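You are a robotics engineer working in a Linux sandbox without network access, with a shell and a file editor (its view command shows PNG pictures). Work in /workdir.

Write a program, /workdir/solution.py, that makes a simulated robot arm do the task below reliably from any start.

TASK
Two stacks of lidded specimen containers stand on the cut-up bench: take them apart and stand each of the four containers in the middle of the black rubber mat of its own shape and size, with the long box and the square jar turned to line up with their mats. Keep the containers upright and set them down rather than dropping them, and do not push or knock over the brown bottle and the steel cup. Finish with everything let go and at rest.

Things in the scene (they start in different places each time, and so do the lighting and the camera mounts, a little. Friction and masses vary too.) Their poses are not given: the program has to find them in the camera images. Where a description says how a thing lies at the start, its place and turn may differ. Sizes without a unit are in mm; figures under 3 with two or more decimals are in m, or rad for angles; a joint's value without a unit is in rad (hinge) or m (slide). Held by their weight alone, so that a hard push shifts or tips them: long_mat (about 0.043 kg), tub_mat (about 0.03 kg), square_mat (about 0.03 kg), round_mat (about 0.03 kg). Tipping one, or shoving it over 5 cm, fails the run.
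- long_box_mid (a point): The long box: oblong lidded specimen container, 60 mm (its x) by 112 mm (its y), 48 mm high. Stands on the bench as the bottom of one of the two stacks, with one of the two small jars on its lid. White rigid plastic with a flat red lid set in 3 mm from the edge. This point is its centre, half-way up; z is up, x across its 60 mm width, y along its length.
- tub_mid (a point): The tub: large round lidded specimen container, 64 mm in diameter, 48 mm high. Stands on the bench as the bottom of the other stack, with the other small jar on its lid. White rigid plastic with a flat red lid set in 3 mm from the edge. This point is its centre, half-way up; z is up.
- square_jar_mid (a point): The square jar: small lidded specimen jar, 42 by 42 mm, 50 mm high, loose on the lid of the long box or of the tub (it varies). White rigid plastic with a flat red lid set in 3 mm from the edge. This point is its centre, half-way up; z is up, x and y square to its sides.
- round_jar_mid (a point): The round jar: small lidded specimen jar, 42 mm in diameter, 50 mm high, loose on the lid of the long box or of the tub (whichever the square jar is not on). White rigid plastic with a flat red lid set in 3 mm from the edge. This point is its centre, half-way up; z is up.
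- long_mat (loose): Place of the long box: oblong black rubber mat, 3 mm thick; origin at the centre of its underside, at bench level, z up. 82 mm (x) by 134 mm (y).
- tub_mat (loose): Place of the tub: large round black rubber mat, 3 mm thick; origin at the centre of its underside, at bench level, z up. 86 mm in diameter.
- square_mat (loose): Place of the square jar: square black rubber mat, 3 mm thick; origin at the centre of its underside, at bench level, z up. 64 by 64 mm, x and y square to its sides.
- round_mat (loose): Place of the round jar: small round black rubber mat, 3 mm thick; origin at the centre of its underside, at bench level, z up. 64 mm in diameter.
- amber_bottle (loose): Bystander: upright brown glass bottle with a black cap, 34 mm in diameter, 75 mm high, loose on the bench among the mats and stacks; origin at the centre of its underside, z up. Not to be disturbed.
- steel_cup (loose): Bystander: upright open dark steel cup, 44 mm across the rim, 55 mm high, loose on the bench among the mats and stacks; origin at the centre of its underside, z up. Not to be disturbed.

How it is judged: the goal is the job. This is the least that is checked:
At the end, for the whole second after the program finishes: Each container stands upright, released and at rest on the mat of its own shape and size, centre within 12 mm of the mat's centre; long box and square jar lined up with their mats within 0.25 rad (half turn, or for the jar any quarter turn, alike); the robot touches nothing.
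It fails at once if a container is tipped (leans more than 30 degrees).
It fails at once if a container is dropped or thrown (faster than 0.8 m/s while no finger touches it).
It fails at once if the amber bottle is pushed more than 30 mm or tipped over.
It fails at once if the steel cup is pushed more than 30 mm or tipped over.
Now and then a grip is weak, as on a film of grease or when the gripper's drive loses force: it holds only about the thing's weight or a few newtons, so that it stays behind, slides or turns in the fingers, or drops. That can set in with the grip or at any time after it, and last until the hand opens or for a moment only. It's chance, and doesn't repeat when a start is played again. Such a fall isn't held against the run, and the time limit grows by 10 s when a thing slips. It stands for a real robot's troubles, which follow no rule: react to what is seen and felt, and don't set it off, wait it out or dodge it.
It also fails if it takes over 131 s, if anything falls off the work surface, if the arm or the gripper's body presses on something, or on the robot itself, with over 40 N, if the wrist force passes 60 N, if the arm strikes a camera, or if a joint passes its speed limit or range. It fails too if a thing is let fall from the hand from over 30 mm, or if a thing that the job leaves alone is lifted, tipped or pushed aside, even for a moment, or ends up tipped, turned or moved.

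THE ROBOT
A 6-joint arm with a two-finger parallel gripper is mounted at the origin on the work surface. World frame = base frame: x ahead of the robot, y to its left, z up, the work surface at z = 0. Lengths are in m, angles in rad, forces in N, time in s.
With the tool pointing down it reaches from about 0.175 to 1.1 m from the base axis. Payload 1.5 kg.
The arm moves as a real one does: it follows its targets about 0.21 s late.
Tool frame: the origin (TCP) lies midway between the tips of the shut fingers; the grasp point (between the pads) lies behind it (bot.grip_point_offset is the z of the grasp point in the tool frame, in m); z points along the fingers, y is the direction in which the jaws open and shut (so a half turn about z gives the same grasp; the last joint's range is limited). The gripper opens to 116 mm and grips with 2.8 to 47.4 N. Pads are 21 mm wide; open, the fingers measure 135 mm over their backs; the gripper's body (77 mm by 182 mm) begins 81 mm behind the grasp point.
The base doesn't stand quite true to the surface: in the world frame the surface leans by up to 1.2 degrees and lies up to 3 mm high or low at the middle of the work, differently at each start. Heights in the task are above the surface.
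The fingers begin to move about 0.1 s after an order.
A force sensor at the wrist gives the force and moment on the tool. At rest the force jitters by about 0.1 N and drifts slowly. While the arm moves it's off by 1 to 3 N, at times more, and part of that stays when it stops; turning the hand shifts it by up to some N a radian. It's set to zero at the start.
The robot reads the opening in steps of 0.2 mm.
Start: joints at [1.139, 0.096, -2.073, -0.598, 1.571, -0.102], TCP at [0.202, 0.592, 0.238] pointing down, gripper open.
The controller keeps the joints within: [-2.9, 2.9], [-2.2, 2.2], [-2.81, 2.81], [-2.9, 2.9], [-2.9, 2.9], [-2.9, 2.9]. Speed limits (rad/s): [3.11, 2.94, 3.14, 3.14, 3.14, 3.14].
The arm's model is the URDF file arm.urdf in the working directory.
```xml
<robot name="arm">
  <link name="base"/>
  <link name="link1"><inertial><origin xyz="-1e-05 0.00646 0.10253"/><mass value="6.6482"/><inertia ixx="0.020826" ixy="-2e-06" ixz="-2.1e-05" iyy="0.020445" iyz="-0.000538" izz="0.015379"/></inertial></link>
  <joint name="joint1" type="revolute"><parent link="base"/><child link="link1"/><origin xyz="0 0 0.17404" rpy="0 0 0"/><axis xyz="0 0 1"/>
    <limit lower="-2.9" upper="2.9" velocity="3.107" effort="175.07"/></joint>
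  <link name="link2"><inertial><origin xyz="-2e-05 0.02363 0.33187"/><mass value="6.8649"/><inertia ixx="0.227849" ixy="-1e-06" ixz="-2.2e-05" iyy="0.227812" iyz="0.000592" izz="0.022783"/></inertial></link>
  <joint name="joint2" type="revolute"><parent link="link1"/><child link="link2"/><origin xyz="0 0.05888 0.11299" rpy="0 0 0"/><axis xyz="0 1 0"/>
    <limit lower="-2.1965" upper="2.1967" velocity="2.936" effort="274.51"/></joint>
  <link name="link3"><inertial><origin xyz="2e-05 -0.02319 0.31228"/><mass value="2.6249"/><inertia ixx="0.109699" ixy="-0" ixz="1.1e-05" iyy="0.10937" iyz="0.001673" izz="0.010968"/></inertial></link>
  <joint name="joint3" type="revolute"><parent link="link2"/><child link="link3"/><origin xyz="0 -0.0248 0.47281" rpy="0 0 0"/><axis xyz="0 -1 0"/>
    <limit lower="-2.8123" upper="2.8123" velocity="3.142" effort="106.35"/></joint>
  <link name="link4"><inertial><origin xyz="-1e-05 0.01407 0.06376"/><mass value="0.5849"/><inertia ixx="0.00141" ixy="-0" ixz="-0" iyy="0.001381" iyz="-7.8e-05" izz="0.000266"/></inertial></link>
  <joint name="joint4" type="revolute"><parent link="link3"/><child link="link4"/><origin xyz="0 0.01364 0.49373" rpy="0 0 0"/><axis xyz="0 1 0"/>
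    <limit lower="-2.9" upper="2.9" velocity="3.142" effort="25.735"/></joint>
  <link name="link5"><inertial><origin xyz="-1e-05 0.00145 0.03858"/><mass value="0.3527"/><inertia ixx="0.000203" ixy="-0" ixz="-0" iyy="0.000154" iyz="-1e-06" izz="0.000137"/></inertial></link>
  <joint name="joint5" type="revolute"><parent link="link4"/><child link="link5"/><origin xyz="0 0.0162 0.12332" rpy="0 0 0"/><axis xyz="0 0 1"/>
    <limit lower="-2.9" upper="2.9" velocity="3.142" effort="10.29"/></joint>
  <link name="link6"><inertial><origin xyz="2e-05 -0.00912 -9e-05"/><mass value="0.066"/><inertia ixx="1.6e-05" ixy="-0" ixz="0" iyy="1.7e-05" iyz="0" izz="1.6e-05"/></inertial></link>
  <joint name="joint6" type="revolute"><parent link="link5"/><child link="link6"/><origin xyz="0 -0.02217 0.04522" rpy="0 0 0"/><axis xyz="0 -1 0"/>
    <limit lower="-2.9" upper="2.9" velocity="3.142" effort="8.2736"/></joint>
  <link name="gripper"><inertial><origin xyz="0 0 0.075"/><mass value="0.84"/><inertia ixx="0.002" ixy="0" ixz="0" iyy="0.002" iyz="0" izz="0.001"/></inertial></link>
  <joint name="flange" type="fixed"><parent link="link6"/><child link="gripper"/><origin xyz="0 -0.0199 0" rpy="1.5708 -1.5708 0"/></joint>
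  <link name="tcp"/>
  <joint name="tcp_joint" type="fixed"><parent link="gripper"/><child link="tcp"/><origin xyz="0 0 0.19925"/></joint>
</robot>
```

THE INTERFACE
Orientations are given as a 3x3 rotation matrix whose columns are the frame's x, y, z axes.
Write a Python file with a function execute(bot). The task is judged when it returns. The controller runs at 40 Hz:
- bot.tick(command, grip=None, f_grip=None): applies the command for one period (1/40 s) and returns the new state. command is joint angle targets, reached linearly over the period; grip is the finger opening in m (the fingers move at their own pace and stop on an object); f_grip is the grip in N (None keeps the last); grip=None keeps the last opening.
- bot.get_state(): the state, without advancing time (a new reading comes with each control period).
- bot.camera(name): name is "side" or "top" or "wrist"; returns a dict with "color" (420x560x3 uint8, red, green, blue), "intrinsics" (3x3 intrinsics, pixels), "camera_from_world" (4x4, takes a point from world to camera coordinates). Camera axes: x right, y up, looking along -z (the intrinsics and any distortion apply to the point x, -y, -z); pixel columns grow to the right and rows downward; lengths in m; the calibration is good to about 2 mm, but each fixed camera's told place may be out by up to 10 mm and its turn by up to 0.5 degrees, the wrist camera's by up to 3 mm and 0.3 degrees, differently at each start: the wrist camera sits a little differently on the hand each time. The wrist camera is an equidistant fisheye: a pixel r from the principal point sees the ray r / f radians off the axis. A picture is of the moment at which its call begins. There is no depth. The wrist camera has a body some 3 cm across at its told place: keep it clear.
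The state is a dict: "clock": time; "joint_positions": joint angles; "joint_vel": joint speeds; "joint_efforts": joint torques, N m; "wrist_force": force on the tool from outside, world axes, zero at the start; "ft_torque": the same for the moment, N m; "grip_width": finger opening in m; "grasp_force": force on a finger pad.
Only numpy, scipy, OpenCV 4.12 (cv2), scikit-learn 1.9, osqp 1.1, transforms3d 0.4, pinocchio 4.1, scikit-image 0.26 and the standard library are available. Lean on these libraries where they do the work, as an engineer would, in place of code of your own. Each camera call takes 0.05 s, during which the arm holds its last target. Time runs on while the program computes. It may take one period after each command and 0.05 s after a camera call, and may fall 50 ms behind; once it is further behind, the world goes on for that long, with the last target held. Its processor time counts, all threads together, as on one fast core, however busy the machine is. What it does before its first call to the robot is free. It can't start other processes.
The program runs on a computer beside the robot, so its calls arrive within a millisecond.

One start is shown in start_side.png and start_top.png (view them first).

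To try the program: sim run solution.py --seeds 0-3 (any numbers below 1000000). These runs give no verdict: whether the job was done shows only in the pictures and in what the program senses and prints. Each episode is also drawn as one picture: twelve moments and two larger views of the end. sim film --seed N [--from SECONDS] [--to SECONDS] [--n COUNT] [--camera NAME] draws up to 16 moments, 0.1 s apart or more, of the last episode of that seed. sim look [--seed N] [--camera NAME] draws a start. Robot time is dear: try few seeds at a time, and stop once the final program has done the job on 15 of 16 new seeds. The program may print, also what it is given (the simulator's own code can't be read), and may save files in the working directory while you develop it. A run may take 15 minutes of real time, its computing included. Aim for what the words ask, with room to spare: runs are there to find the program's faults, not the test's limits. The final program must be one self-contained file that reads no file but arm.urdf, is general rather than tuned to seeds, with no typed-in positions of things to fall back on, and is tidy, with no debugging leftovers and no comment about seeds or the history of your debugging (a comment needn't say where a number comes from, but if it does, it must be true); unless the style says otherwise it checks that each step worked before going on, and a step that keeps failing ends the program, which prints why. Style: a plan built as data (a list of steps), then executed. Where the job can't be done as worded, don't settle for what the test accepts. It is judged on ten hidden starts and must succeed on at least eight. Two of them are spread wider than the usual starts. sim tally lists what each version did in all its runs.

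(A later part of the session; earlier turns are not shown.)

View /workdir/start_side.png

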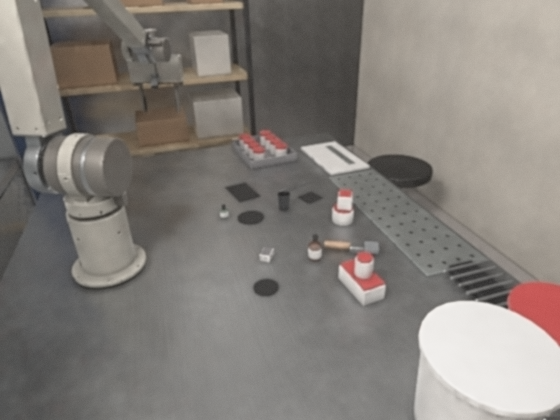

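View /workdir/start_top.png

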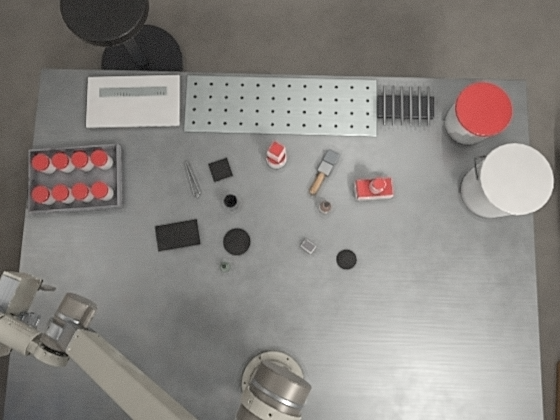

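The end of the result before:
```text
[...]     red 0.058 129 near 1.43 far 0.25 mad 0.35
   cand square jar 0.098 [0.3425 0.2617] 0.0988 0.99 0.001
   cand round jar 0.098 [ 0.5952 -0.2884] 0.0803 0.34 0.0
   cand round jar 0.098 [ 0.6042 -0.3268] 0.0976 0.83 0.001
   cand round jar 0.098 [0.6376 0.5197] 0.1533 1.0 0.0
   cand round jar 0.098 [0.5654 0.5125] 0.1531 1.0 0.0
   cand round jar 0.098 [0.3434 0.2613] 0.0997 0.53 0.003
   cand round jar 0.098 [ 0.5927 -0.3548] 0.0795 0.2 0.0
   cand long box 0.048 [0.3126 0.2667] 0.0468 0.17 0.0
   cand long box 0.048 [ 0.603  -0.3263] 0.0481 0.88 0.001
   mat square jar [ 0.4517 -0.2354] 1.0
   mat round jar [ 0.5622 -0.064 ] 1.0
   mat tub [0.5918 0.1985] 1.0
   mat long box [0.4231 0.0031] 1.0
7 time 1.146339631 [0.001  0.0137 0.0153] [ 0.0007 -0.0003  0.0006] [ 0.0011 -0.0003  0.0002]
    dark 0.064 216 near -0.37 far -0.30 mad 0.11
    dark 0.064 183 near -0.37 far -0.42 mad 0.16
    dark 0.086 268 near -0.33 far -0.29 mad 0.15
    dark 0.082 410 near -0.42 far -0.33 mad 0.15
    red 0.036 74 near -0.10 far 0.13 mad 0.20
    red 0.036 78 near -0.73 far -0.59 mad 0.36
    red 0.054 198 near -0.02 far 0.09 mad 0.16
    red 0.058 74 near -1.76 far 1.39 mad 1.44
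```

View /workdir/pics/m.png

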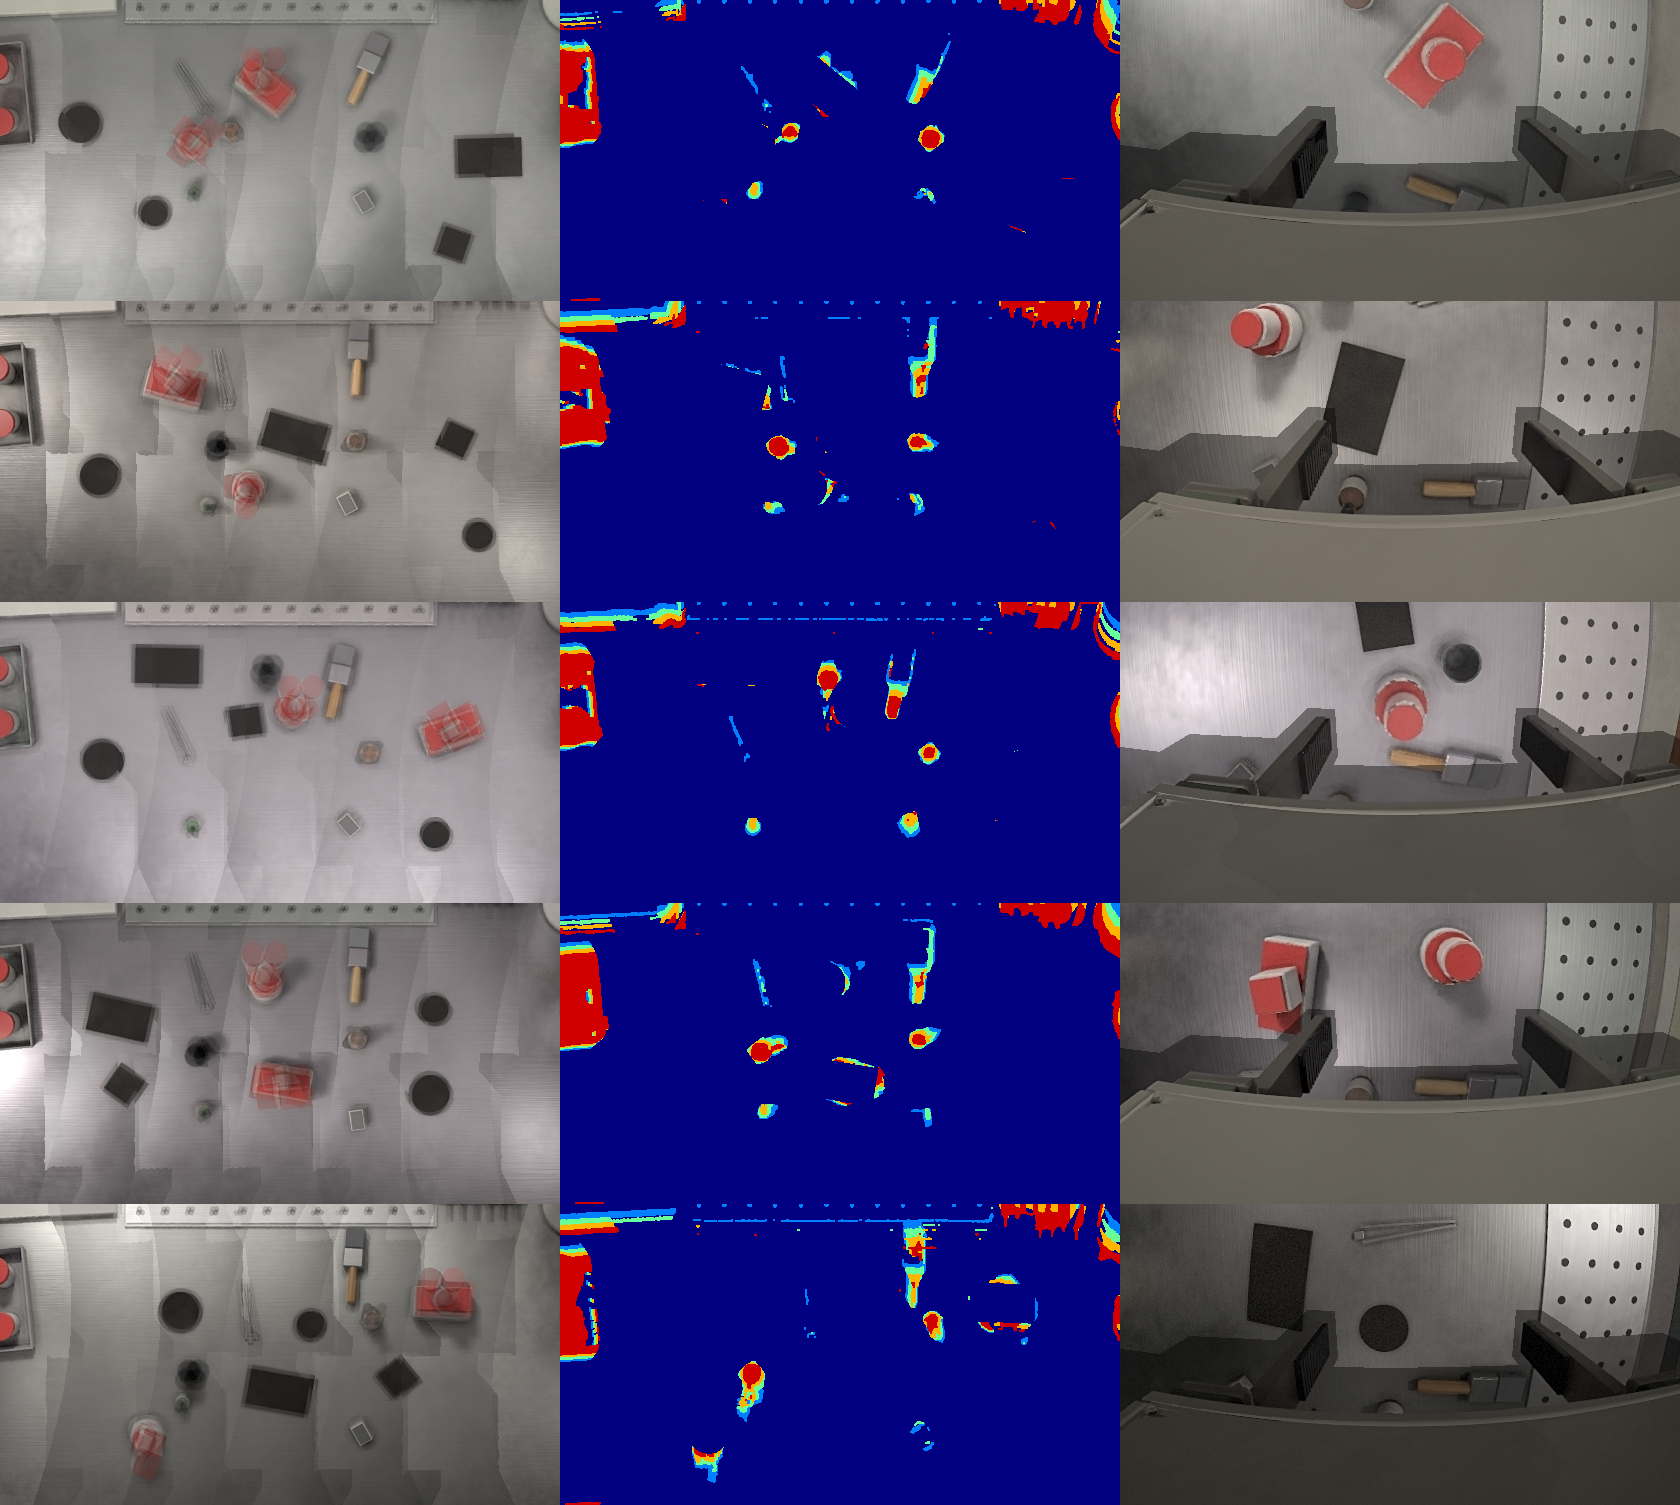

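```bash
cd /workdir; python3 - <<'E'
import pickle,sys,numpy as np
sys.path.insert(0,'dev'); import cap1
np.set_printoptions(precision=2,suppress=True,linewidth=150)
L=pickle.load(open('data/sv1.pkl','rb'))['log']
for i in range(62,130,3):
    q,s=L[i]; print(i,1e3*cap1.fk(q)[:3,3],1e3*(cap1.fk(s['joint_positions'])[:3,3]-cap1.fk(q)[:3,3]),s['wrist_force'])
E
python3 - <<'E'
s=open('/workdir/dev/part1.py').read()
s=s.replace("edge + (0.024, 0, 0)","edge").replace("[(0.0, y, BODY_FRONT) for","[(0.014, y, BODY_FRONT) for").replace("(0.024, 0.045, -0.072)","(0.016, 0.045, -0.080)")
s=s.replace('''    def _clear_of_hand(self, tool, opening):
        clear = np.ones(self.rgb.shape[:2], np.uint8)
''','''    def blank(self, mask, corners):
        """Zero the mask where a convex body with these corners appears."""
        cv2.fillConvexPoly(mask, cv2.convexHull(self.project(corners).astype(np.int32)), 0)

    def _clear_of_hand(self, tool, opening):
        clear = np.ones(self.rgb.shape[:2], np.float32)
''').replace('''                pixels = self.project(transform(tool, np.array(list(box))))
                cv2.fillConvexPoly(clear, cv2.convexHull(pixels.astype(np.int32)), 0)
''','''                self.blank(clear, transform(tool, np.array(list(box))))
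''').replace("return clear.astype(np.float32)","return clear")
s=s.replace("MIN_SUPPORT = 0.55","MIN_SUPPORT = 0.6")
s=s.replace('''        self.poses = {} ''','''        self.bias = {}              # how far outside the true edge each feature's edge lies
        self.poses = {} ''').replace('bias = {"dark"','self.bias = {"dark"').replace("- bias[e.","- self.bias[e.")
a=s.index("    def fit_lid("); b=s.index("    def find_stacks")
s=s[:a]+'''    def fit(self, outline, pose, views, free=False):
        """Refine a pose on its edges, in height and lean too if free. Also gives its support."""
        spread = np.array([0.05, 0.05, 0.02, 0.3, 0.3, 1.0] if free
                          else [0.05, 0.05, 0.001, 0.002, 0.002, 1.0])

        def residuals(x):
            errors = edges.errors(nudged(pose, x), self.mount) - self.bias[outline.feature]
            return np.r_[errors / EDGE_NOISE, x / spread]

        step = np.zeros(6)
        for reach in (0.005, 0.003, 0.002):
            edges = Edges(outline, nudged(pose, step), views, reach)
            if len(edges.rays) < 10:
                return pose, 0.0
            step = least_squares(residuals, step, loss="soft_l1", x_scale="jac", ftol=1e-3,
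                                 max_nfev=15).x
        pose = nudged(pose, step)
        return pose, edges.support(pose, self.mount)

    def find_lid(self, c, views, heights, near=None, radius=0.03, free=False):
        """The pose of the container's lid at about one of these heights, or None."""
        grid = self.grid
        if near is not None:
            grid = Grid(near - radius - c.radius, near + radius + c.radius, 0.0015)
        others = [self.poses[o.lid][:3, 3] for o in CONTAINERS if o != c and o.lid in self.poses]
        best, best_support = None, MIN_SUPPORT
        for height in heights:
            image = self.fuse(views, [view.features["lid"] for view in views],
                              self.point(grid.xy, height), unseen=0.4)
            for ij, yaw in match_outline(c.lid, image, grid.cell, 12 if near is None else 4):
                pose, support = self.fit(c.lid, self.upright(grid.xy[ij], height, yaw), views, free)
                taken = any(np.linalg.norm(pose[:3, 3] - other) < 0.03 for other in others)
                if support > best_support and abs(self.height(pose) - height) < 0.015 and not taken:
                    best, best_support = pose, support
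                if best_support > 0.85:
                    return best
        return best

'''+s[b:]
a=s.index("    def map_clutter(")
s=s[:a]+'''    def map_clutter(self, views):
        """A cell is filled at a height if most views see something other than bench there."""
        views, masks = [copy(view) for view in views], []
        for view in views:
            image = np.log(cv2.medianBlur(view.rgb, 5) + np.float32(20))
            change = image - np.log(cv2.medianBlur(view.rgb, 101) + np.float32(20))
            odd = (np.abs(change.mean(2)) > 0.16) | (np.ptp(change, axis=2) > 0.09)
            odd = cv2.morphologyEx(odd.astype(np.uint8), cv2.MORPH_CLOSE, np.ones((7, 7)))
            masks.append(odd.astype(np.float32))
            view.clear = view.clear.copy()
            for c in CONTAINERS:
                for outline, border, depth in ((c.mat, 0.002, MAT_THICKNESS), (c.lid, 0.008, c.height)):
                    points, normals = outline.samples()
                    top = transform(self.poses[outline], points + border * normals)
                    view.blank(view.clear, np.vstack([top, top - (0, 0, depth)]))
        self.clutter = np.zeros(self.grid.shape)
        for height in CLUTTER_LEVELS:
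            share = self.fuse(views, masks, self.point(self.grid.xy, height), unseen=1.0)
            self.clutter[ndimage.binary_opening(share > 0.7, np.ones((3, 3)))] = height
        for c in CONTAINERS:
            self.clutter[self.footprint(c.mat, 0.004) | self.footprint(c.lid, 0.012)] = 0

    def obstacles(self, c):
        """The heights of everything on the bench but this container."""
        heights = self.clutter.copy()
        for other in CONTAINERS:
            if other != c:
                top = self.height(self.poses[other.lid])
                heights = np.maximum(heights, top * self.footprint(other.lid, 2 * LID_INSET))
        return heights

    def read_survey(self, views):
        self.find_mats(views)
        heights = {c.mat: MAT_THICKNESS for c in CONTAINERS}
        for reach in (0.014, 0.005):
            self.adjust(views, heights, reach)
        self.find_stacks(views)
        heights[LONG_BOX.lid] = LONG_BOX.height
        heights.update({jar.lid: TUB.height + jar.height for jar in JARS})
        self.adjust(views, heights, 0.002)
        for c in CONTAINERS:
            pose = self.poses[c.mat]
            if Edges(c.mat, pose, views, 0.002).support(pose, self.mount) < MIN_SUPPORT:
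                raise StepFailed(f"the views disagree about the mat of the {c.name}")
        self.map_clutter(views)
'''
s=s.replace("from dataclasses","from copy import copy\nfrom dataclasses")
open('/workdir/dev/p1.py','w').write(s)
E
cat > dev/p2.py <<'E'


# ----------------------------------------------------------------------------------- arm

RATE = 40
TOOL_DOWN = np.diag([1.0, -1, -1])
JOINT_RANGE = np.array([2.9, 2.19, 2.81, 2.9, 2.9, 2.9]) - 0.05
TURN_RATE = 1.7
FORCE_LIMIT = 20.0


def to_coordinates(tool):
    """A tool pose as position, lean about x and y, and yaw."""
    lean = pin.Quaternion.FromTwoVectors(np.array([0.0, 0, -1]), tool[:3, 2].copy()).matrix()
    return np.r_[tool[:3, 3], pin.log3(lean)[:2], yaw_of(lean.T @ tool[:3, :3])]


def from_coordinates(x):
    return frame(x[:3], pin.exp3(np.array([x[3], x[4], 0.0])) @ turn(x[5]) @ TOOL_DOWN)


class Arm:
    """Smooth Cartesian moves of the tool, and the gripper."""

    def __init__(self, bot):
        self.bot = bot
        self.model = pin.buildModelFromUrdf("arm.urdf")
        self.data, self.tcp = self.model.createData(), self.model.getFrameId("tcp")
        self.state = bot.get_state()
        self.command = np.array(self.state["joint_positions"])
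        self.target = self.tool

    @property
    def tool(self):
        return self.forward(np.array(self.state["joint_positions"]))

    def forward(self, q):
        pin.framesForwardKinematics(self.model, self.data, q)
        return self.data.oMf[self.tcp].homogeneous.copy()

    def inverse(self, tool):
        q = self.command.copy()
        for _ in range(20):
            now = self.forward(q)
            error = np.r_[tool[:3, 3] - now[:3, 3], pin.log3(tool[:3, :3] @ now[:3, :3].T)]
            if np.abs(error).max() < 1e-6 and np.all(np.abs(q) < JOINT_RANGE):
                return q
            jacobian = pin.computeFrameJacobian(self.model, self.data, q, self.tcp,
                                                pin.LOCAL_WORLD_ALIGNED)
            q += np.clip(np.linalg.solve(jacobian, error), -0.2, 0.2)
        raise StepFailed(f"the arm cannot reach {tool[:3, 3].round(3)}")

    def tick(self, tool=None, **grip):
        if tool is not None:
            self.command, self.target = self.inverse(tool), tool
        self.state = self.bot.tick(self.command, **grip)

    def wait(self, seconds):
        """Hold still. Returns the mean wrist force over the last few periods."""
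        forces = []
        for _ in range(round(seconds * RATE)):
            self.tick()
            forces.append(self.state["wrist_force"])
        return np.mean(forces[-4:], 0)

    def follow(self, path, speed, stop=None, ramp=0.5):
        """Run through waypoints (tool coordinates). Returns False if `stop` cut it short."""
        path = np.vstack([to_coordinates(self.target), path])
        steps = np.diff(path, axis=0)
        swing = np.diff(np.arctan2(path[:, 1], path[:, 0]))
        durations = np.max([np.linalg.norm(steps[:, :3], axis=1) / speed,
                            np.linalg.norm(steps[:, 3:5], axis=1) / 0.5,
                            np.abs(swing) / TURN_RATE,
                            np.abs(steps[:, 5] - swing) / TURN_RATE], 0)
        times = np.r_[0, np.cumsum(durations + 1e-6)]
        clock = np.arange(-ramp, times[-1] + ramp + 1 / RATE, 1 / RATE)
        window = np.hanning(round(ramp * RATE) + 2)[1:-1]
        smooth = [np.convolve(np.interp(clock, times, column), window / window.sum(), "valid")
                  for column in path.T]
        for x in np.transpose(smooth)[1:]:
            self.tick(from_coordinates(x))
            if stop is not None and stop():
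                return False
        return True

    def move(self, tool, speed, stop=None, ramp=0.5):
        line = np.linspace(to_coordinates(self.target), to_coordinates(tool), 12)
        return self.follow(line[1:], speed, stop, ramp)

    def settle(self, tool):
        """Come to rest on the pose, making up for what joint friction leaves of the error."""
        self.wait(0.3)
        for _ in range(2):
            error = tool[:3, 3] - self.tool[:3, 3]
            if np.linalg.norm(error) < 0.0008:
                break
            self.tick(frame(np.clip(error, -0.003, 0.003)) @ self.target)
            self.wait(0.3)

    def set_grip(self, opening, force=None):
        """Order the fingers to an opening and wait until they have stopped."""
        self.tick(grip=opening, f_grip=force)
        widths = []
        for _ in range(3 * RATE):
            self.tick()
            widths.append(self.state["grip_width"])
            if len(widths) >= 10 and np.ptp(widths[-5:]) < 0.0003:
                break

    def pushed(self, limit):
        """A test of whether the tool is pushed up by `limit` more than it is now."""
        rest = self.wait(0.1)[2]
        return lambda: self.state["wrist_force"][2] - rest > limit


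# ----------------------------------------------------------------------------------- job

SURVEY_HEIGHT = 0.22
HOVER_HEIGHT = 0.135
TRAVEL_SPEED = 0.45
CARRY_SPEED = 0.24
VERTICAL_SPEED = 0.15
TOUCH_SPEED = 0.008
GRASP_DEPTH = 0.030         # fingertips below the top of the lid
FINGER_GAP = 0.009          # between each open finger and the container
GRIP_FORCE = 28.0
TOUCH_FORCE = 2.5
CARRY_CLEARANCE = 0.032     # under a carried container
CARRY_MARGIN = 0.022        # around it
PLACE_TOLERANCE = 0.005
TURN_TOLERANCE = 0.08


def hand_at(xy, height, yaw):
    return frame((*xy, height), turn(yaw) @ TOOL_DOWN)


class Job:
    """The actions that the plan's steps name. Each raises StepFailed if its check fails."""

    def __init__(self, bot):
        self.bot, self.arm, self.scene = bot, Arm(bot), Scene()
        self.sightings = {}     # container -> earlier views that still show it where it is
        self.checked = set()    # containers seen on their mats since anything last fell
        self.lost = set()       # containers that have left the hand on the way
        self.held = None        # pose of the held container's lid in the tool frame
        self.held_as_seen = None

    # -- looking

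    def look(self):
        state = self.arm.state = self.bot.get_state()
        return View(self.bot.camera("wrist"), self.arm.tool, state["grip_width"], self.scene.mount)

    def rise(self):
        gap = HOVER_HEIGHT - self.arm.target[2, 3]
        if gap > 0.005:
            self.arm.move(raised(self.arm.target, gap), 1.5 * VERTICAL_SPEED)

    def look_from(self, tool):
        self.rise()
        if not np.allclose(tool, self.arm.target, atol=1e-3):
            self.arm.move(tool, TRAVEL_SPEED)
        self.arm.wait(0.2)
        return self.look()

    def sweep(self):
        """Two passes with the hand reversed, which makes the camera mount's error visible."""
        (x, _), ys = self.scene.middle, np.linspace(0.39, -0.39, 7)
        return [self.look_from(hand_at((x + side * 0.1, side * y), SURVEY_HEIGHT, side * np.pi / 2))
                for side in (1, -1) for y in ys]

    def look_in_hand(self, c, expected):
        """The pose of the held container's lid in the tool frame, or None."""
        view, tool = self.look(), self.arm.tool
        best, best_support = None, MIN_SUPPORT
        pivot = frame((0, 0, self.bot.grip_point_offset))
        for slide, swing in product((0, 0.01, 0.02), (0, 0.25, -0.25)):
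            guess = tool @ nudged(pivot, (0, 0, slide, 0, swing, 0)) @ np.linalg.inv(pivot) @ expected
            pose, support = self.scene.fit(c.lid, guess, [view], free=True)
            if support > best_support:
                best, best_support = np.linalg.inv(tool) @ pose, support
            if best_support > 0.85:
                break
        return best

    # -- choosing

    def best_yaw(self, c, lid):
        """The yaw of the hand around a container here that keeps the fingers most clear."""
        xy, now = lid[:2, 3], yaw_of(self.arm.target)
        if c.round:
            yaws = now + np.arange(-12, 13) * np.pi / 12
        else:
            yaws = yaw_of(lid) + np.pi / 2 + np.arange(-5, 5) * c.lid.period
        yaws = yaws[(np.abs(yaws - np.arctan2(xy[1], xy[0])) < 2.3) & (np.abs(yaws) < 2.3)]
        tips = self.scene.height(lid) - GRASP_DEPTH
        crowding = cv2.GaussianBlur(np.maximum(self.scene.obstacles(c) - tips + 0.015, 0), (0, 0), 6)
        jaws = np.c_[-np.sin(yaws), np.cos(yaws)] * (c.width / 2 + FINGER_GAP + 0.012)
        cost = sum(crowding[self.scene.grid.index(xy + side * jaws)] for side in (-1, 1))
        return yaws[np.argmin(cost + 0.001 * np.abs(yaws - now))]

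    def grasp_pose(self, c, lid):
        """The tool pose that holds a container whose lid is at this pose."""
        return lid @ hand_at((0, 0), -GRASP_DEPTH, self.best_yaw(c, lid) - yaw_of(lid))

    def lid_on_mat(self, c):
        return nudged(self.scene.poses[c.mat], (0, 0, c.height, 0, 0, 0))

    def tool_for(self, c, lid, near):
        """The tool pose nearest to `near` that puts the held lid at `lid`, up to symmetry."""
        angle = yaw_of(np.linalg.inv(lid) @ near @ self.held)
        if not c.round:
            angle -= wrap(angle, c.lid.period)
        return lid @ frame((0, 0, 0), turn(angle)) @ np.linalg.inv(self.held)

    def route(self, c, start, goal):
        """Points for the TCP that keep a carried container low and over free bench if they can."""
        grid, heights = self.scene.grid, self.scene.obstacles(c)
        floor = np.zeros(grid.shape)
        for height in np.unique(heights)[1:]:
            gap = cv2.distanceTransform((heights < height).astype(np.uint8), cv2.DIST_L2, 5)
            floor[gap * grid.cell < max(c.radius, c.width / 2 + 0.01) + CARRY_MARGIN] = height
        coarse = Grid(*WORK_AREA, 0.005)
        cost = 1 + 80 * (floor + cv2.GaussianBlur(floor, (0, 0), 8))[grid.index(coarse.xy)]
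        cost[coarse.xy[..., 0] < 0.24] = 100
        cells, _ = route_through_array(cost, coarse.index(start), coarse.index(goal))
        xy = np.vstack([start, coarse.xy[tuple(np.transpose(cells))], goal])
        xy = np.vstack([start, ndimage.gaussian_filter1d(xy, 4, axis=0, mode="nearest"), goal])
        along = np.r_[0, np.cumsum(np.linalg.norm(np.diff(xy, axis=0), axis=1))]
        ramps = floor[grid.index(xy)] - np.maximum(np.abs(along[:, None] - along) - 0.015, 0)
        return self.scene.point(xy, ramps.max(1) + CARRY_CLEARANCE + c.height - GRASP_DEPTH)

    # -- holding

    def between_fingers(self, c):
        return self.arm.state["grip_width"] > c.lid.width - 0.004

    def let_go(self, c):
        self.arm.set_grip(max(c.width, self.arm.state["grip_width"]) + 2 * FINGER_GAP)
        self.held = None
        self.rise()

    def report_lost(self, c):
        """Note that the container fell out of the hand about here."""
        self.scene.poses[c.lid] = self.scene.upright(self.arm.tool[:2, 3], c.height, 0)
        self.lost.add(c)
        self.checked.clear()
        self.sightings.clear()
        self.let_go(c)
        raise StepFailed(f"the {c.name} slipped out of the fingers")

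    def has_slipped(self, c):
        """Look at the held container and update its pose in the hand if it has moved."""
        if not self.between_fingers(c):
            self.report_lost(c)
        seen = self.look_in_hand(c, self.held_as_seen)
        if seen is None:
            return False
        shift = np.linalg.norm(seen[:3, 3] - self.held_as_seen[:3, 3])
        swing = np.linalg.norm(seen[:3, 2] - self.held_as_seen[:3, 2])
        if shift < 0.003 and swing < 0.07:
            return False
        self.held = self.held_as_seen = seen
        return True

    def lower_onto(self, c, lid):
        """Lower the held container until it stands with its lid about here, and let go."""
        arm, tool = self.arm, self.tool_for(c, lid, self.arm.target)
        if arm.move(raised(tool, 0.005), VERTICAL_SPEED / 2, arm.pushed(2 * TOUCH_FORCE)):
            arm.settle(raised(tool, 0.005))
            touched = arm.pushed(TOUCH_FORCE)
            arm.move(raised(arm.target, -0.014), TOUCH_SPEED, touched, ramp=0.1)
        arm.tick(raised(arm.target, arm.tool[2, 3] - arm.target[2, 3]))
        self.scene.poses[c.lid] = lid
        self.let_go(c)

    # -- the steps

    def survey(self, _):
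        self.scene = Scene()
        views = self.sweep()
        self.scene.read_survey(views)
        self.sightings = {jar: views for jar in JARS}

    def locate(self, c):
        """Find the container from above where it was last seen, then from further around."""
        scene, last = self.scene, self.scene.poses[c.lid]
        xy, yaw = last[:2, 3], self.best_yaw(c, last)
        heights = [c.height, c.height + TUB.height]
        pose, views = None, []
        if c not in self.lost:
            views.append(self.look_from(hand_at(xy, HOVER_HEIGHT, yaw)))
            pose = scene.find_lid(c, views + self.sightings.pop(c, []), [scene.height(last)], xy)
        if pose is None:
            for offset in ((0.03, 0.0), (-0.11, 0.08), (-0.11, -0.08)):
                spot = np.clip(xy + turn(yaw)[:2, :2] @ offset, *WORK_AREA)
                views.append(self.look_from(hand_at(spot, SURVEY_HEIGHT - 0.04, yaw)))
            pose = scene.find_lid(c, views, heights, xy, radius=0.12, free=True)
        if pose is None:
            pose = scene.find_lid(c, self.sweep(), heights, free=True)
        if pose is None:
            raise StepFailed(f"the {c.name} is nowhere to be seen standing upright")
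        scene.poses[c.lid] = pose
        self.lost.discard(c)

    def grasp(self, c):
        arm, lid = self.arm, self.scene.poses[c.lid]
        tool = self.grasp_pose(c, lid)
        opening = c.width + 2 * FINGER_GAP
        arm.tick(grip=opening, f_grip=GRIP_FORCE)
        arm.move(raised(tool, HOVER_HEIGHT - tool[2, 3]), TRAVEL_SPEED, ramp=0.3)
        if abs(arm.state["grip_width"] - opening) > 0.002:
            arm.set_grip(opening)
        above = nudged(tool, (0, 0, -GRASP_DEPTH - 0.015, 0, 0, 0))
        if not arm.follow([to_coordinates(above), to_coordinates(tool)], VERTICAL_SPEED, arm.pushed(6.0)):
            self.rise()
            raise StepFailed(f"the fingers met something on the way down to the {c.name}")
        arm.settle(tool)
        arm.set_grip(0.0, GRIP_FORCE)
        width = arm.state["grip_width"]
        if abs(width - c.width) > 0.004:
            self.let_go(c)
            raise StepFailed(f"the fingers closed to {width * 1000:.0f} mm on the {c.name}")
        self.held = np.linalg.inv(arm.tool) @ lid
        self.held[1, 3] = 0.0
        seen = self.look_in_hand(c, self.held)
        self.held_as_seen = self.held if seen is None else seen

    def lift(self, c):
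        """Lift the container clear. If it slides in the fingers, put it back for a new grip."""
        self.arm.move(raised(self.arm.target, 0.02), VERTICAL_SPEED)
        self.arm.wait(0.2)
        if self.has_slipped(c):
            self.lower_onto(c, self.scene.poses[c.lid])
            raise StepFailed(f"the {c.name} slid in the fingers")

    def carry(self, c):
        arm, lid = self.arm, self.lid_on_mat(c)
        goal = self.tool_for(c, lid, self.grasp_pose(c, lid))
        points = self.route(c, arm.target[:2, 3], goal[:2, 3])
        path = np.linspace(to_coordinates(arm.target), to_coordinates(goal), len(points))
        path[:, :3] = points

        def fallen():
            return not self.between_fingers(c)

        if points[0, 2] - arm.target[2, 3] > 0.015:
            arm.follow(path[:1], VERTICAL_SPEED, fallen)
        if fallen() or not arm.follow(path, CARRY_SPEED, fallen):
            self.report_lost(c)

    def set_down(self, c):
        self.arm.wait(0.15)
        if self.has_slipped(c):
            print(f"the {c.name} has moved in the fingers: allowing for it")
        self.lower_onto(c, self.lid_on_mat(c))

    def check(self, c):
        """See that the container stands in the middle of its mat, lined up with it."""
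        if c in self.checked:
            return
        scene, xy = self.scene, self.scene.poses[c.mat][:2, 3]
        spot = self.arm.target
        if np.linalg.norm(spot[:2, 3] - xy) > 0.01:
            spot = hand_at(xy, HOVER_HEIGHT, np.clip(yaw_of(spot), -1.5, 1.5))
        views = [self.look_from(spot)]
        lid = scene.find_lid(c, views, [MAT_THICKNESS + c.height], xy)
        if lid is None:
            raise StepFailed(f"the {c.name} is not standing on its mat")
        scene.poses[c.lid] = lid
        mat, support = scene.fit(c.mat, scene.poses[c.mat], views)
        if support > MIN_SUPPORT:
            scene.poses[c.mat] = scene.upright(mat[:2, 3], MAT_THICKNESS, yaw_of(mat))
        error = np.linalg.inv(scene.poses[c.mat]) @ lid
        offset = np.linalg.norm(error[:2, 3])
        angle = 0.0 if c.round else abs(wrap(yaw_of(error), c.lid.period))
        finding = f"the {c.name} is {offset * 1000:.1f} mm and {angle:.3f} rad off its mat's middle"
        if offset > PLACE_TOLERANCE or angle > TURN_TOLERANCE:
            raise StepFailed(finding)
        print(finding)
        self.checked.add(c)


# ---------------------------------------------------------------------------------- plan

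MAX_FAILURES = 4


@dataclass(frozen=True)
class Step:
    action: Callable
    container: Optional[Container] = None
    resume_at: Optional[Callable] = None    # after a failure: this action on the same container


def build_plan():
    plan = [Step(Job.survey, resume_at=Job.survey)]
    for c in CONTAINERS:
        plan += [Step(action, c, resume_at=Job.locate)
                 for action in (Job.locate, Job.grasp, Job.lift, Job.carry, Job.set_down, Job.check)]
    # These look again only if something has fallen since the container was checked.
    return plan + [Step(Job.check, c, resume_at=Job.locate) for c in CONTAINERS]


def run_plan(job, plan):
    pass


def execute(bot):
    run_plan(Job(bot), build_plan())
E
python3 - <<'E'
s=open('/workdir/dev/p1.py').read()+open('/workdir/dev/p2.py').read()
a=s.index("@dataclass(frozen=True)\nclass Step:")
s=s[:a]+'''@dataclass(frozen=True)
class Step:
    action: Callable
    container: Optional[Container] = None


TRANSFER = (Job.locate, Job.grasp, Job.lift, Job.carry, Job.set_down, Job.check)


def build_plan():
    """Survey, move the jars and then what they stood on, and look over the result."""
    return ([Step(Job.survey)]
            + [Step(action, c) for c in CONTAINERS for action in TRANSFER]
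            + [Step(Job.recheck, c) for c in CONTAINERS])


def retry_steps(step):
    """What to do after a failed step: the container's transfer again, up to that step."""
    if step.container is None:
        return [step]
    count = TRANSFER.index(step.action) + 1 if step.action in TRANSFER else len(TRANSFER)
    return [Step(action, step.container) for action in TRANSFER[:count]]


def run_plan(job, plan):
    failures = Counter()
    while plan:
        step, *plan = plan
        try:
            step.action(job, step.container)
        except StepFailed as failure:
            failures[step] += 1
            if failures[step] >= MAX_FAILURES or job.held is not None:
                print(f"giving up at step '{step.action.__name__}': {failure}")
                return
            print(f"step '{step.action.__name__}' failed, trying again: {failure}")
            plan = retry_steps(step) + plan
    print("all four containers stand on their mats")


def execute(bot):
    run_plan(Job(bot), build_plan())
'''
s=s.replace('''        if c in self.checked:
            return
''','').replace('''        self.checked.add(c)
''','''        self.checked.add(c)

    def recheck(self, c):
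        """Check again if something has fallen since the container was set down."""
        if c not in self.checked:
            self.check(c)
''')
open('/workdir/solution.py','w').write(s)
E
cat > dev/hook.py <<'E'

# ---- development instrumentation
import pickle, functools
np.set_printoptions(precision=4,suppress=True,linewidth=170)
LOG={'t':[],'shots':[],'ev':[]}
class _B:
    def __init__(s,b): s.b=b; s.grip_point_offset=b.grip_point_offset; s.st=None
    def get_state(s): s.st=s.b.get_state(); return s.st
    def tick(s,q,**k): s.st=s.b.tick(q,**k); LOG['t'].append((q,k,s.st)); return s.st
    def camera(s,n): r=s.b.camera(n); LOG['shots'].append((r,s.st)); return r
def _now(): return LOG['t'][-1][2]['clock'] if LOG['t'] else 0
def _wrap(cls,n,fmt=None):
    f=getattr(cls,n)
    @functools.wraps(f)
    def g(self,*a,**k):
        if fmt is None: LOG['ev'].append((_now(),n+' '+getattr(a[0],'name','')))
        r=f(self,*a,**k)
        if fmt: LOG['ev'].append((_now(),'     '+n+' '+fmt(self,a,r)))
        return r
    setattr(cls,n,g)
for n in 'survey locate grasp lift carry set_down check let_go report_lost'.split(): _wrap(Job,n)
TRANSFER=tuple(getattr(Job,f.__name__) for f in TRANSFER)
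_wrap(Scene,'fit',lambda s,a,r:'%s %.3f %s h %.4f yaw %.3f lean %.3f sup %.2f'%(a[0].feature,a[0].width,r[0][:2,3],s.height(r[0]),yaw_of(r[0]),s.lean(r[0]),r[1]))
_wrap(Job,'look_in_hand',lambda s,a,r:'None' if r is None else '%s %s held %s'%(r[:3,3],r[:2,2],s.held[:3,3]))
def execute(bot):
    top=bot.camera('top'); k='%05d'%(top['camera_from_world'][0,3]*1e7%100000); print('KEY',k)
    job=Job(_B(bot))
    try: run_plan(job,build_plan())
    finally:
        LOG['top']=[top,bot.camera('top')]; LOG['side']=bot.camera('side'); LOG['clutter']=job.scene.clutter
        pickle.dump(LOG,open('data/k%s.pkl'%k,'wb'))
E
cat > dev/run.sh <<'E'
cd /workdir; cat solution.py dev/hook.py $2 > dev/logged.py
sim run dev/logged.py --seeds $1 | tee /tmp/o | grep -v -E "KEY|printed"
python3 - <<'P'
import re,os
for s,k in re.findall(r'seed (\d+): .*?KEY (\d+)',open('/tmp/o').read(),re.S):
    if os.path.exists(f'data/k{k}.pkl'): os.rename(f'data/k{k}.pkl',f'data/r{s}.pkl')
P
E
cat > dev/show.py <<'E'
import sys,pickle,numpy as np
sys.path.insert(0,'dev'); import cap1
np.set_printoptions(precision=1,suppress=True,linewidth=170)
L=pickle.load(open(f'data/r{sys.argv[1]}.pkl','rb'))
a,b,n=(float(sys.argv[2]),float(sys.argv[3]),int(sys.argv[4])) if len(sys.argv)>2 else (0,999,0)
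rows=[(t,e) for t,e in L['ev']]
if n: rows+=[(s['clock'],'  cmd %s act %s F %s w %.1f g %.1f %s'%(1e3*cap1.fk(q)[:3,3],1e3*cap1.fk(s['joint_positions'])[:3,3],s['wrist_force'],1e3*s['grip_width'],s['grasp_force'],k or '')) for q,k,s in L['t'][::n]]
for t,e in sorted(rows,key=lambda r:r[0]):
    if a<=t<=b: print('%.2f'%t,e)
E
bash dev/run.sh 1; python3 dev/show.py 1
```

```text
62 [500. 330. 200.] [-2.51  1.13  0.64] [-4.15 -0.11 -0.05]
65 [500. 330. 200.] [-1.85  1.05  0.41] [-4.17  0.25  0.34]
68 [500. 330. 200.] [-1.44  0.96  0.23] [-3.94  0.21  0.26]
71 [500.   329.17 200.  ] [-0.88  1.51  0.09] [-3.95  0.07  0.03]
74 [500.   324.15 200.  ] [-0.59  6.25  0.05] [-3.75  0.19 -0.08]
77 [500.   312.64 200.  ] [ 0.13 16.77  0.1 ] [-4.08  1.07 -0.25]
80 [500.   294.12 200.  ] [ 2.17 32.18  0.4 ] [-2.25  1.63 -0.31]
83 [500.   269.45 200.  ] [ 3.88 48.62  1.04] [-2.34  1.8   0.42]
86 [500.   240.49 200.  ] [ 3.55 62.31  0.8 ] [-3.7   1.62  1.18]
89 [500.  209.7 200. ] [ 3.04 72.11  0.53] [-4.1  -0.77  0.44]
92 [500.   179.84 200.  ] [ 3.19 76.69  0.69] [-4.74  2.3   1.89]
95 [500.   153.49 200.  ] [ 3.51 74.93  0.95] [-4.66  1.6   1.15]
98 [500.   132.77 200.  ] [ 3.72 66.95  1.18] [-3.01 -0.4   2.21]
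101 [500.   118.91 200.  ] [ 3.79 53.92  1.37] [-4.13 -1.01  2.38]
104 [500.   111.88 200.  ] [ 3.73 37.99  1.52] [-4.13 -1.19  0.92]
107 [500.   110.03 200.  ] [ 3.59 22.32  1.64] [-4.51 -0.36  0.17]
110 [500. 110. 200.] [ 3.38 10.83  1.65] [-4.95 -0.75 -0.24]
113 [500. 110. 200.] [2.93 4.8  1.45] [-3.83 -1.21 -0.53]
116 [500. 110. 200.] [2.3  2.37 1.11] [-3.75 -0.35  0.28]
119 [500. 110. 200.] [1.73 1.6  0.81] [-3.41  0.12 -0.38]
122 [500. 110. 200.] [1.34 1.38 0.65] [-3.53  0.23 -0.23]
125 [500.   109.97 200.  ] [1.   1.14 0.58] [-3.66  0.1   0.28]
128 [500.   108.12 200.  ] [0.54 2.74 0.33] [-3.68  0.22  0.04]
seed 1: ran (28.22 s, 1.75 s of it while the program computed)
  peaks (forces smoothed over 0.04 s; joint_speed as a share of its limit): {'wrist_N': 4.34, 'joint_speed': 0.54}
    giving up at step 'carry': the arm cannot reach [ 0.353 -0.022  0.054]
seed 1 drawn, picture: /workdir/pics/film_22_1.png
1 run
0.00 survey 
17.20      fit red 0.036 [0.5136 0.1699] h 0.0984 yaw 0.905 lean 0.001 sup 0.98
17.20      fit red 0.036 [0.6293 0.03  ] h 0.0979 yaw 0.001 lean 0.001 sup 0.84
17.20      fit red 0.036 [0.5139 0.17  ] h 0.0986 yaw 0.000 lean 0.000 sup 0.52
17.20      fit red 0.036 [0.5664 0.5225] h 0.1531 yaw 0.000 lean 0.000 sup 1.00
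17.20      fit red 0.036 [0.6411 0.5321] h 0.1422 yaw -0.000 lean 0.000 sup 1.00
17.20      fit red 0.036 [ 0.5952 -0.0007] h 0.0884 yaw -0.000 lean 0.000 sup 0.21
17.20      fit red 0.036 [ 0.8  -0.53] h 0.0980 yaw -0.000 lean 0.000 sup 0.00
17.20      fit red 0.036 [0.222 0.448] h 0.0980 yaw -0.000 lean 0.000 sup 0.00
17.20      fit red 0.054 [0.4997 0.1517] h 0.0470 yaw 2.531 lean 0.001 sup 0.17
17.20      fit red 0.054 [0.6244 0.0283] h 0.0480 yaw 2.455 lean 0.001 sup 0.87
17.20 locate square jar
20.55      fit red 0.036 [0.5135 0.1699] h 0.0986 yaw 0.906 lean 0.000 sup 0.99
20.55 grasp square jar
23.77      fit red 0.036 [0.5132 0.1694] h 0.0986 yaw 0.906 lean 0.000 sup 0.00
23.77      fit red 0.036 [0.5094 0.1724] h 0.0981 yaw 0.906 lean 0.250 sup 0.00
23.77      fit red 0.036 [0.5129 0.171 ] h 0.0941 yaw 0.890 lean 0.243 sup 0.94
23.77      look_in_hand [-0.0007 -0.0011 -0.0266] [0.2384 0.0347] held [ 0.0005  0.     -0.0311]
23.77 lift square jar
24.70      fit red 0.036 [0.5134 0.1711] h 0.1146 yaw 0.890 lean 0.243 sup 0.00
24.70      fit red 0.036 [0.5105 0.1734] h 0.1139 yaw 0.899 lean 0.036 sup 0.00
24.70      fit red 0.036 [0.5164 0.1688] h 0.1143 yaw 0.883 lean 0.492 sup 0.00
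24.70      fit red 0.036 [0.5134 0.1708] h 0.1147 yaw 0.890 lean 0.258 sup 0.94
24.70      look_in_hand [-0.0005 -0.0008 -0.0268] [0.2532 0.0349] held [ 0.0005  0.     -0.0311]
24.70 carry square jar
```

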